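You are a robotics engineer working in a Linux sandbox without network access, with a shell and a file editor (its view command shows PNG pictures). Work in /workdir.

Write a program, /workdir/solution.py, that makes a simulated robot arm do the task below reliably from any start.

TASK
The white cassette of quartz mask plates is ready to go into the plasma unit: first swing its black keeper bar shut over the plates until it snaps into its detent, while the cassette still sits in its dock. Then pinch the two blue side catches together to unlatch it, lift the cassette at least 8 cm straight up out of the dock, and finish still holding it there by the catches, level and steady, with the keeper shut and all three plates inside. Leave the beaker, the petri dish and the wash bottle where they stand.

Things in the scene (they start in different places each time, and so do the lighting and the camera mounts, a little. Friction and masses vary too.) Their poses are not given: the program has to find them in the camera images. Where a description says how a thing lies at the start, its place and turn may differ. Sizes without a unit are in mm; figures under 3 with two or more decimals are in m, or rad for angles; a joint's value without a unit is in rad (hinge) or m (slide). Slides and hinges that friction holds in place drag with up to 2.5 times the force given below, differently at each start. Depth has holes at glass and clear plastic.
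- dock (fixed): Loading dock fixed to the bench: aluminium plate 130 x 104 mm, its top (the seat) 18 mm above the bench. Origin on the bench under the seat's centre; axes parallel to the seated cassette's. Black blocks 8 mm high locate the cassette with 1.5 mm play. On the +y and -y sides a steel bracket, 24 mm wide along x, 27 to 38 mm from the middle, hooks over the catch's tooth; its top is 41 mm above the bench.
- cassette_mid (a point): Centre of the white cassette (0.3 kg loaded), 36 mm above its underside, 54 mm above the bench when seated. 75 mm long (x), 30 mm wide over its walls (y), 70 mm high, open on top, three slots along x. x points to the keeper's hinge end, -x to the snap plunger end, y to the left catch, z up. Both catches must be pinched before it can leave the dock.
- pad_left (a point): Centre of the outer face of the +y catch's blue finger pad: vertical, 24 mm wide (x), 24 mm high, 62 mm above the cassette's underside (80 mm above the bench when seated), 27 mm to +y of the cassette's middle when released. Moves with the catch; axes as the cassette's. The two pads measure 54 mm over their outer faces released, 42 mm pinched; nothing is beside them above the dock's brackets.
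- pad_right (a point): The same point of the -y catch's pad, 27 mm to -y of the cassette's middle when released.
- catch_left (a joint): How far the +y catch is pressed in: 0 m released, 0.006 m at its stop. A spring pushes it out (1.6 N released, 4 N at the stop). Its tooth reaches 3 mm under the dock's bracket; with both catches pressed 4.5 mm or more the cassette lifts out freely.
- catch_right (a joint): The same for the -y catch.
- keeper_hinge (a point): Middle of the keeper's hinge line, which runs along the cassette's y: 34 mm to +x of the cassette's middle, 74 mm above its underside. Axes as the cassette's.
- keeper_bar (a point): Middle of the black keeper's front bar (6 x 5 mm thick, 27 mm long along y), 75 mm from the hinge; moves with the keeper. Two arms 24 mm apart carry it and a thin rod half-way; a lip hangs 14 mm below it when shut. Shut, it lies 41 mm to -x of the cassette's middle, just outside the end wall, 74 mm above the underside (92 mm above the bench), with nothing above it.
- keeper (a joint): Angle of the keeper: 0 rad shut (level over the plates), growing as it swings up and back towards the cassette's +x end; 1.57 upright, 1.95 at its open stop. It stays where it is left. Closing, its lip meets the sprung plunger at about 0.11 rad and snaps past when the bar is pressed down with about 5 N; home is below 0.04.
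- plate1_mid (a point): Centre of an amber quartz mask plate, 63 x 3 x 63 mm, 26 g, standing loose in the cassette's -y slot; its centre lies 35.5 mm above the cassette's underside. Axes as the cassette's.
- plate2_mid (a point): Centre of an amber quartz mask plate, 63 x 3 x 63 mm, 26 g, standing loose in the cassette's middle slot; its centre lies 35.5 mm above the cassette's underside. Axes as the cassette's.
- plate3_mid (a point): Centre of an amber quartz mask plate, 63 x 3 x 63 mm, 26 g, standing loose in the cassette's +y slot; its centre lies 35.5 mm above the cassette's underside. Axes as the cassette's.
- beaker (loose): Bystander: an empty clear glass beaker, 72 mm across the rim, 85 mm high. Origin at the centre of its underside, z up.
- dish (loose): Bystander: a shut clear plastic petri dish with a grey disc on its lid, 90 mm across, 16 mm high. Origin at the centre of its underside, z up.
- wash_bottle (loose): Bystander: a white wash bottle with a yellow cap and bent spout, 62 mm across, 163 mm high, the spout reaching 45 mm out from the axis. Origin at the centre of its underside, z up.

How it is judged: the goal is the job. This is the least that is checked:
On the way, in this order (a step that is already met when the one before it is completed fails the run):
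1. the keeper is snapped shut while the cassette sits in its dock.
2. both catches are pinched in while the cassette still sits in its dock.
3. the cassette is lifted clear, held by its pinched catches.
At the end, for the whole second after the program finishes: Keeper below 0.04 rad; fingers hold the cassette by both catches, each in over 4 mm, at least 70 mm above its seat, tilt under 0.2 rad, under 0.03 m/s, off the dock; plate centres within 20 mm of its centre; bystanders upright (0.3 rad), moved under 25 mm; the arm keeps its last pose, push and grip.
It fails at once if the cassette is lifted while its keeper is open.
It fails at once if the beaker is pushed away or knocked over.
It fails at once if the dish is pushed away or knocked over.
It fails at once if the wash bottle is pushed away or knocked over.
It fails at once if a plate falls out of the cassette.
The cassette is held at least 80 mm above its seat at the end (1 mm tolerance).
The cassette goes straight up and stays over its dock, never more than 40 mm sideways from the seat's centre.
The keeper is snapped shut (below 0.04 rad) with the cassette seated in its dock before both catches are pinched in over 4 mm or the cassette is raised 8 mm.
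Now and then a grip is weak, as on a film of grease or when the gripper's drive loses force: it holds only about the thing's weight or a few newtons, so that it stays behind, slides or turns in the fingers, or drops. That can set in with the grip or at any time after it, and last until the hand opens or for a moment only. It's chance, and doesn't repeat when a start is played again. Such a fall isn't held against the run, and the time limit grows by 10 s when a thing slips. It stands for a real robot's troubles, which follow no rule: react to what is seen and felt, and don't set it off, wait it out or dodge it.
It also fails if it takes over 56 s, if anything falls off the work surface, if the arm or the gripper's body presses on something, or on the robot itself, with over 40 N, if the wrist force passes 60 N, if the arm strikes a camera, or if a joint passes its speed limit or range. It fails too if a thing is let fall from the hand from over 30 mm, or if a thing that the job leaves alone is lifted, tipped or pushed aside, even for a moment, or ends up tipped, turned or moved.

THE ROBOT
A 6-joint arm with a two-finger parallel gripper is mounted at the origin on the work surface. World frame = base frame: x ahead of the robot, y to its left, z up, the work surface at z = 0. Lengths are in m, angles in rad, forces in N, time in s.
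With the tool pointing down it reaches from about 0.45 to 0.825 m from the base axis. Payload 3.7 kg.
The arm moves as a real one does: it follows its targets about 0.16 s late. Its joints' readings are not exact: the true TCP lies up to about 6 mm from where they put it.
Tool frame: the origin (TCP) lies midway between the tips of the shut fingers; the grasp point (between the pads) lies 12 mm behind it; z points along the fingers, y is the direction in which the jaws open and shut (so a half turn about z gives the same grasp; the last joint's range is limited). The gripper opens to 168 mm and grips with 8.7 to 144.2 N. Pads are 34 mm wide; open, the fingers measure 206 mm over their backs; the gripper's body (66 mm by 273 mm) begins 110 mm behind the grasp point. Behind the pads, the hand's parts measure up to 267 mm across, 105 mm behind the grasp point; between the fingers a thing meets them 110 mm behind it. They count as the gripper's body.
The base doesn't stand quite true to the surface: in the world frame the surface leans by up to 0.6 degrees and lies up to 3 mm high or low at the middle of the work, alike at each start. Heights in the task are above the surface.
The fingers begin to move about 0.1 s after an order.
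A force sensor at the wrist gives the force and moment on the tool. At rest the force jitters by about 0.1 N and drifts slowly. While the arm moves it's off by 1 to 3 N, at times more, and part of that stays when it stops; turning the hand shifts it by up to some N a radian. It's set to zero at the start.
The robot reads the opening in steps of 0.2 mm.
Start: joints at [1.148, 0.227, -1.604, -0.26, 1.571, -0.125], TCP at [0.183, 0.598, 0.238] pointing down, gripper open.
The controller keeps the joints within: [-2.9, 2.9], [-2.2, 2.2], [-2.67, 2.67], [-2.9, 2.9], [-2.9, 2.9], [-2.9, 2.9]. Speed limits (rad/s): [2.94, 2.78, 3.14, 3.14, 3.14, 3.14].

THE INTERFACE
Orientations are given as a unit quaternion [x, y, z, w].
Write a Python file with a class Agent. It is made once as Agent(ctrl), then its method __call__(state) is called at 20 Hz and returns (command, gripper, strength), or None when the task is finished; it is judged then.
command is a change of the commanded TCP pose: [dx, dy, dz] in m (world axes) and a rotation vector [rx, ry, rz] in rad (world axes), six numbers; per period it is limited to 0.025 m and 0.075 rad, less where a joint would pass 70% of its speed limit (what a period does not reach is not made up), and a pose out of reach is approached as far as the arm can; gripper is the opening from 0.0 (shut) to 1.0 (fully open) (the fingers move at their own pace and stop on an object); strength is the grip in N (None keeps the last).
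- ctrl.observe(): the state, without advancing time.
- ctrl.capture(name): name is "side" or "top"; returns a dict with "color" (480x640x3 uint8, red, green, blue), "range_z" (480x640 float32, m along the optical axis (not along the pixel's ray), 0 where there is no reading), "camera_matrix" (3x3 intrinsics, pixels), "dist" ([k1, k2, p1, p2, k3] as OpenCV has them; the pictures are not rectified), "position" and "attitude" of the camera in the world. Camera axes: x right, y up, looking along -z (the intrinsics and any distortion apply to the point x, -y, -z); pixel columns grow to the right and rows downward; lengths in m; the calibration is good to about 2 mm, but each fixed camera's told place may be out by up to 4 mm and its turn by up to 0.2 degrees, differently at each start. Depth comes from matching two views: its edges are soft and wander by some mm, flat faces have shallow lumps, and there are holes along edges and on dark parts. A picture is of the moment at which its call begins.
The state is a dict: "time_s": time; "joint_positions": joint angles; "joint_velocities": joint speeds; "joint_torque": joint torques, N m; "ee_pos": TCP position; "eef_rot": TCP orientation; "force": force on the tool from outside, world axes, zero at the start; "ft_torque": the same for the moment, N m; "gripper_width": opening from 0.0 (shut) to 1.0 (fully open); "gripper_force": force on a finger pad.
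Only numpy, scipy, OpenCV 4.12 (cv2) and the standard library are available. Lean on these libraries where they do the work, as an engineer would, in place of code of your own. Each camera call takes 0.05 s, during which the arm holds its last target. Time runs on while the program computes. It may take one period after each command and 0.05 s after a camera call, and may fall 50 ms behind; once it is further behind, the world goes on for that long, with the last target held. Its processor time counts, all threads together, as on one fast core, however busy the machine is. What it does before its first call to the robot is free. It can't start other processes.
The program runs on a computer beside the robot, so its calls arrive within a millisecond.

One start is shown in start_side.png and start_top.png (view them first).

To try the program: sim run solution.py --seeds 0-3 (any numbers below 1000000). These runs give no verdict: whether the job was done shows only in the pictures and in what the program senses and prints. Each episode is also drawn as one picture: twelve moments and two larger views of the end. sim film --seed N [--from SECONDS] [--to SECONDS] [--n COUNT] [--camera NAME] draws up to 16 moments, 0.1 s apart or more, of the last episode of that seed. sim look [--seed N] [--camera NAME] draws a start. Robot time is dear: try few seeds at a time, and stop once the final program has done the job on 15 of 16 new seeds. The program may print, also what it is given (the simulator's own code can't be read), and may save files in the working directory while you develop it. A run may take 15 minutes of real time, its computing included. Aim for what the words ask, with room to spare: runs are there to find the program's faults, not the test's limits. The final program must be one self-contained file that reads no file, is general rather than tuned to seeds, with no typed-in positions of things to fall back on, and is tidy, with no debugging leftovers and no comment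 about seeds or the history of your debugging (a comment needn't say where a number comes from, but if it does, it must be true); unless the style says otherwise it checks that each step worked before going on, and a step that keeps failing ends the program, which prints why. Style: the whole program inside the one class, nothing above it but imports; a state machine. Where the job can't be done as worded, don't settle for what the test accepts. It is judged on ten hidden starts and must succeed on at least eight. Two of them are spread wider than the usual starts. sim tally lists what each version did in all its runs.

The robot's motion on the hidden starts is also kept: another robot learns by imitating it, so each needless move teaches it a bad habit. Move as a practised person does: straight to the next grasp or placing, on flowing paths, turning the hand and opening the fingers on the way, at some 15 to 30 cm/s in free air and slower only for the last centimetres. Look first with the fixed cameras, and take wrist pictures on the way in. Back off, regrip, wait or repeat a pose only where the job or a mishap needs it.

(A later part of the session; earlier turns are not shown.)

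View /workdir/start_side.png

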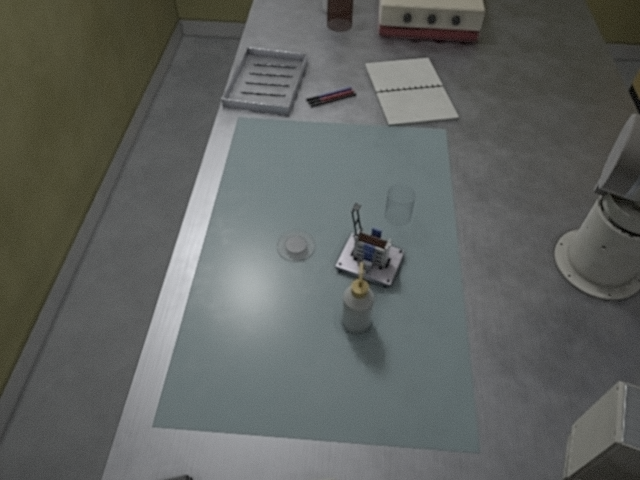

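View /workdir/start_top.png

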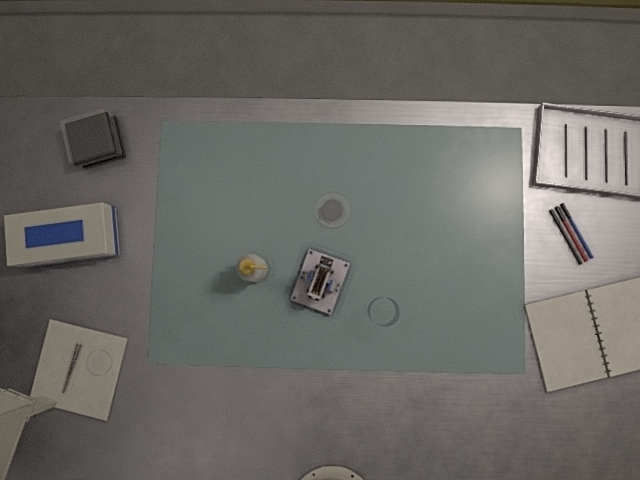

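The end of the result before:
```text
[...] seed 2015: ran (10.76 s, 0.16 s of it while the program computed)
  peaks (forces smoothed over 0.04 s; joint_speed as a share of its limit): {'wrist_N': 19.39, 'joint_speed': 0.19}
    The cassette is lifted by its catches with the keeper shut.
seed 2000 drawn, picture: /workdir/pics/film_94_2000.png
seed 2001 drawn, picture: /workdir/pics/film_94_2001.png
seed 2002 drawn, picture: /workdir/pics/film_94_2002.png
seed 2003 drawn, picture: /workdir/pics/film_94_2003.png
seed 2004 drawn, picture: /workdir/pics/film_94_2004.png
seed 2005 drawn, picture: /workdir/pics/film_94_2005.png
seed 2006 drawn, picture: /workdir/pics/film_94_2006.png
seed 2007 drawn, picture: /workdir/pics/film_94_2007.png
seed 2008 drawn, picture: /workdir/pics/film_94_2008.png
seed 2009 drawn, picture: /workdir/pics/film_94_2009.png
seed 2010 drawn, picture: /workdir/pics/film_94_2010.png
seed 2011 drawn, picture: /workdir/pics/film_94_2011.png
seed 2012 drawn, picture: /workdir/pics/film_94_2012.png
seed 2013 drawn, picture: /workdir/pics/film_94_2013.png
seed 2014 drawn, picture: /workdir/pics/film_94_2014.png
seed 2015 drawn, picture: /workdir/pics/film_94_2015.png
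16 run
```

```bash
cd /workdir; python - <<'E'
import cv2,numpy as np,glob
T=[];D=[]
for f in sorted(glob.glob('pics/film_94_*')):
    im=cv2.imread(f);e=im[675:,600:];t=cv2.resize(e[120:380,190:450],(480,480),interpolation=cv2.INTER_CUBIC);cv2.putText(t,f[-8:-4],(5,20),0,.7,(0,0,255),2);T.append(t)
    a=im[:225,:300];b=im[450:675,900:1200];D.append(cv2.resize(cv2.addWeighted(a,.5,b,.5,0)[50:200,80:230],(400,400),interpolation=cv2.INTER_CUBIC))
g=lambda T:np.vstack([np.hstack(T[i:i+4]) for i in range(0,16,4)])
cv2.imwrite('t.png',g(T));cv2.imwrite('t2.png',g(D))
E
sim tally | tail -15
```

View /workdir/t.png

View /workdir/t2.png

```text
versions 1-3: 28 runs
version 4, e2.py: 1 runs, on seeds 0; peak wrist force 4 N, highest fall 0 mm, largest shift of a thing to be left alone 0 mm
version 5, drop.py: 4 runs, on seeds 4-7; peak wrist force 17 N, highest fall 58 mm, largest shift of a thing to be left alone 0 mm
version 6, dev.py: 12 runs, on seeds 100-111; peak wrist force 18 N, highest fall 0 mm, largest shift of a thing to be left alone 0 mm
version 7, drop.py: 5 runs, on seeds 1,5-6,9,103; peak wrist force 16 N, highest fall 50 mm, largest shift of a thing to be left alone 0 mm
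version 8, injA.py: 10 runs, on seeds 5-6,8,101; peak wrist force 19 N, highest fall 62 mm, largest shift of a thing to be left alone 24 mm
version 9, injB.py: 1 runs, on seeds 0; peak wrist force 31 N, highest fall 0 mm, largest shift of a thing to be left alone 0 mm
version 10, injD.py: 10 runs, on seeds 2,7,11; peak wrist force 31 N, highest fall 16 mm, largest shift of a thing to be left alone 0 mm
version 11, injC.py: 2 runs, on seeds 4; peak wrist force 14 N, highest fall 2 mm, largest shift of a thing to be left alone 0 mm
version 12, injE.py: 2 runs, on seeds 4,10; peak wrist force 20 N, highest fall 0 mm, largest shift of a thing to be left alone 0 mm
version 13, injK.py: 1 runs, on seeds 9; peak wrist force 33 N, highest fall 0 mm, largest shift of a thing to be left alone 0 mm
version 14, injM.py: 2 runs, on seeds 7,11; peak wrist force 14 N, highest fall 14 mm, largest shift of a thing to be left alone 0 mm
version 15, solution.py as it stands: 16 runs, on seeds 2000-2015; peak wrist force 19 N, highest fall 0 mm, largest shift of a thing to be left alone 0 mm
```

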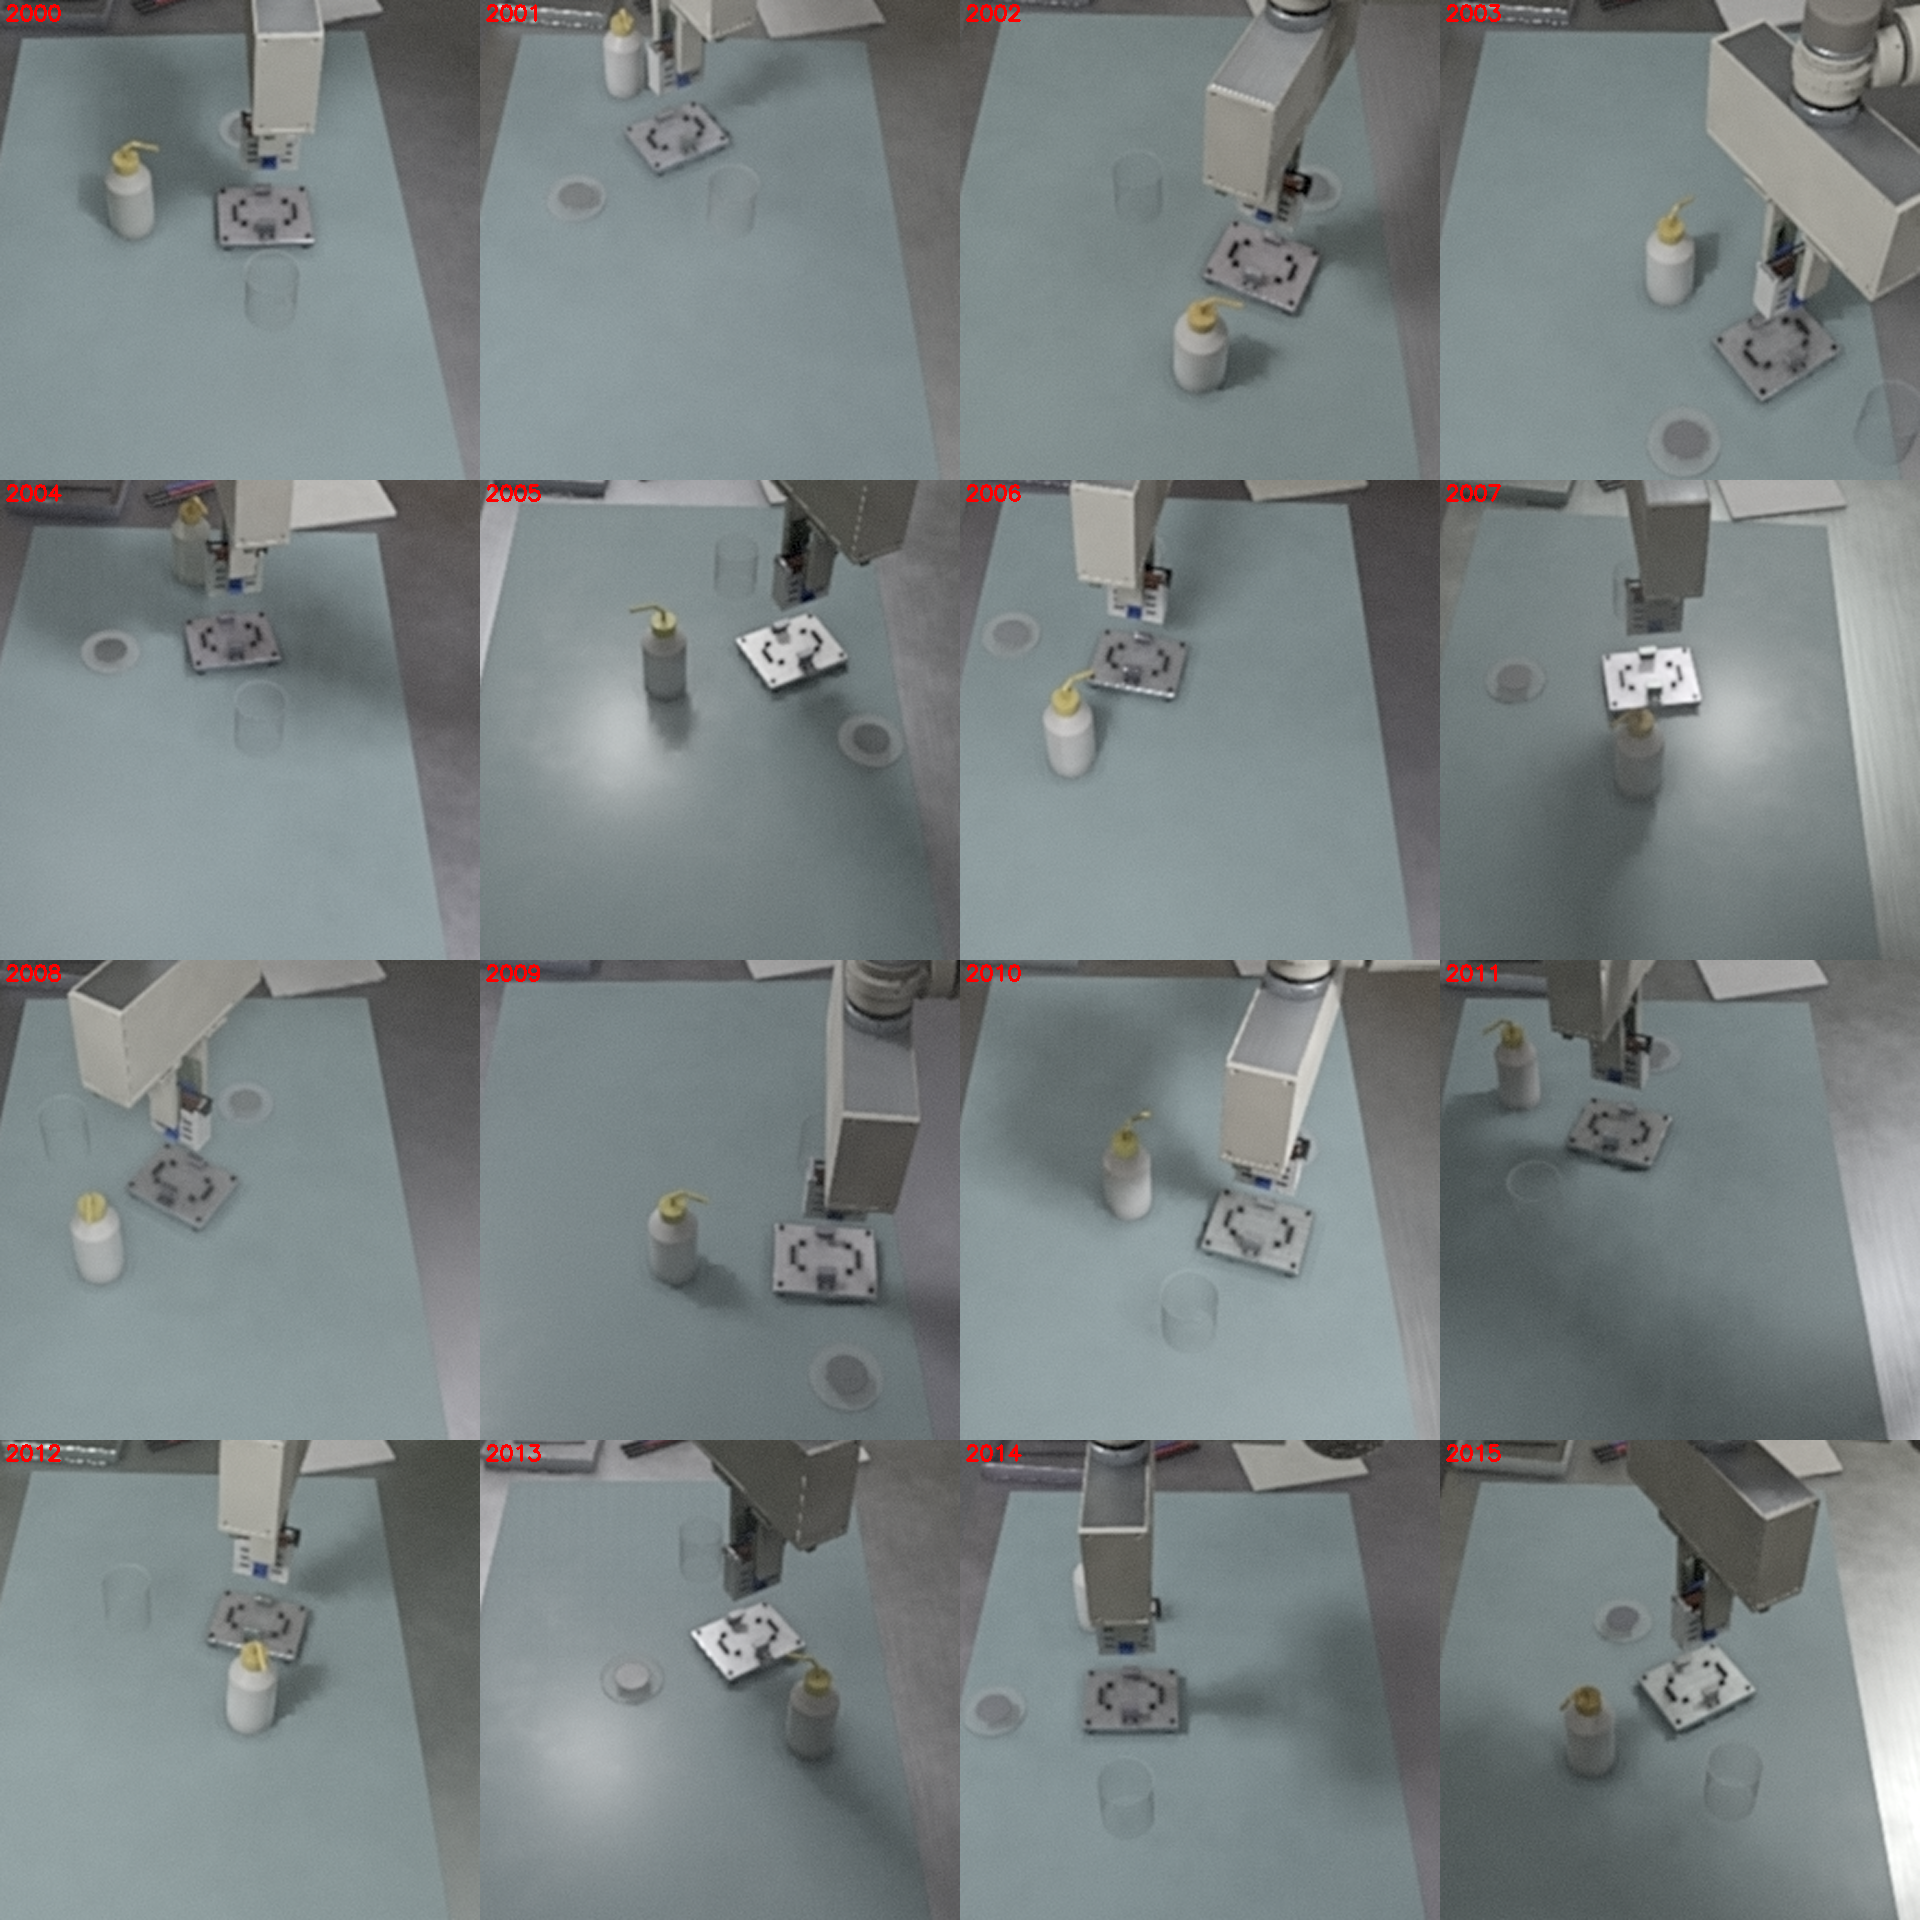

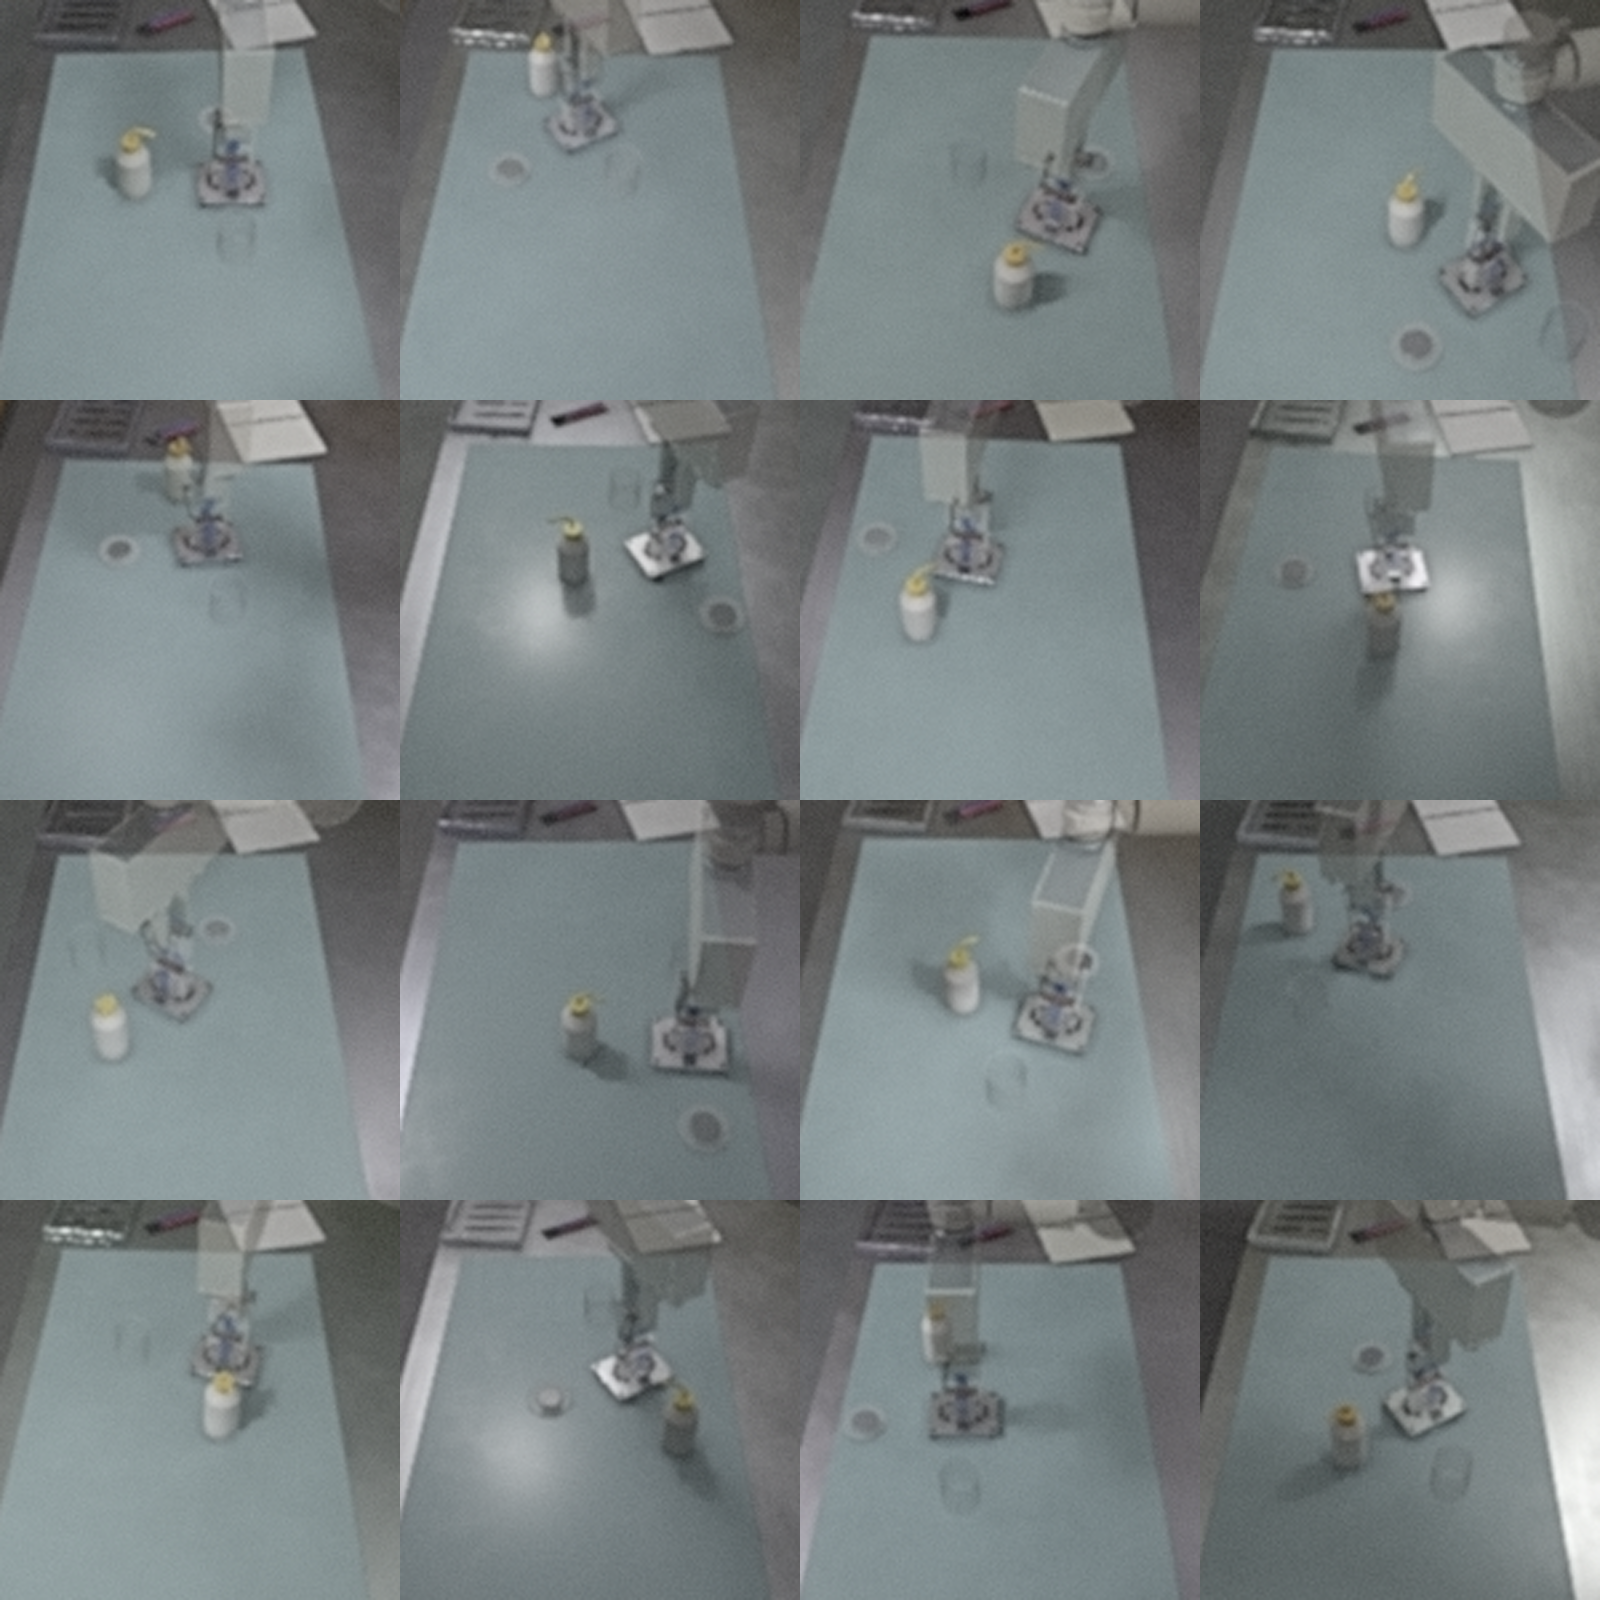

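```bash
cd /workdir; sim film --seed 8 --from 8.3 --to 9.8 --n 8 --camera side; sim film --seed 101 --from 9.0 --to 10.5 --n 8 --camera side; python - <<'E'
import cv2,glob,os,numpy as np
fs=sorted(glob.glob('pics/part_*'),key=os.path.getmtime)[-2:]
ims=[cv2.imread(f) for f in fs];print([i.shape for i in ims])
cv2.imwrite('t.png',cv2.resize(np.vstack(ims),None,fx=1.6,fy=1.6,interpolation=cv2.INTER_CUBIC))
E
python -m py_compile solution.py; grep -n "print\|open(" solution.py; wc -l solution.py
```

View /workdir/t.png

```text
picture: /workdir/pics/part_1_8.png
picture: /workdir/pics/part_2_101.png
[(900, 1200, 3), (900, 1200, 3)]
103:        print(f"Trying again: {reason}.")
108:        print(f"Giving up: {reason}.")
252:        print("The cassette is lifted by its catches with the keeper shut.")
600 solution.py
```

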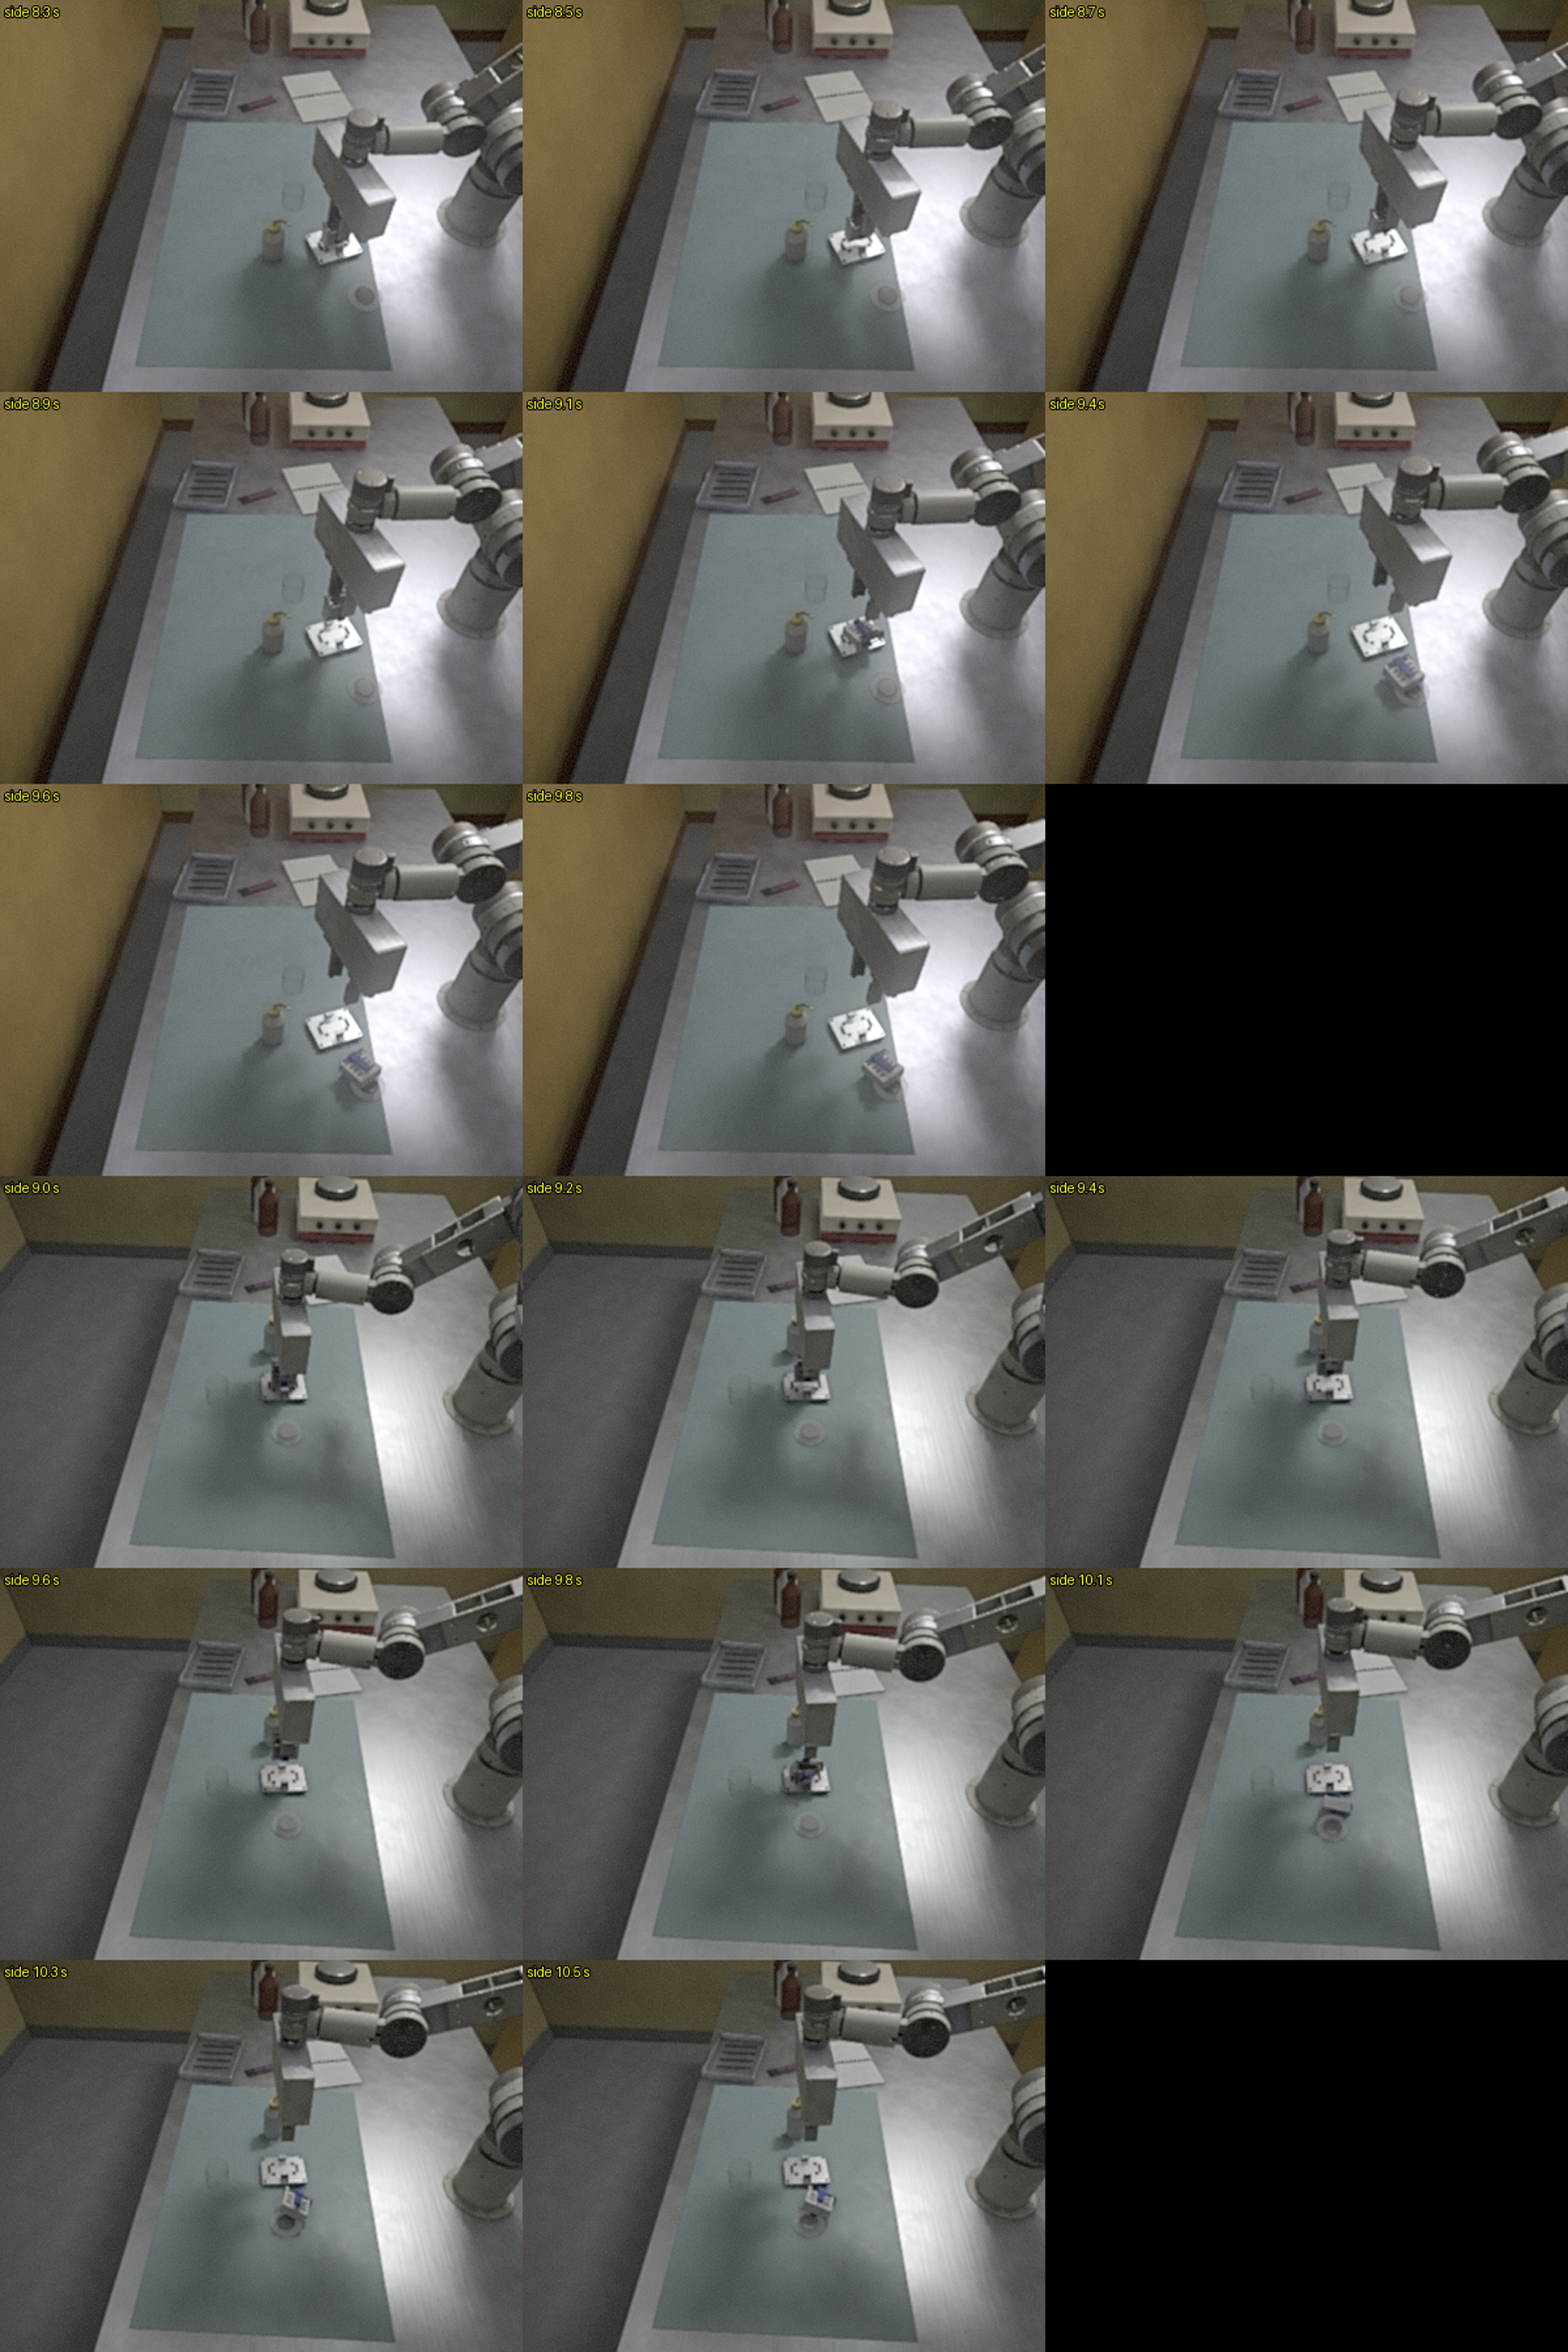

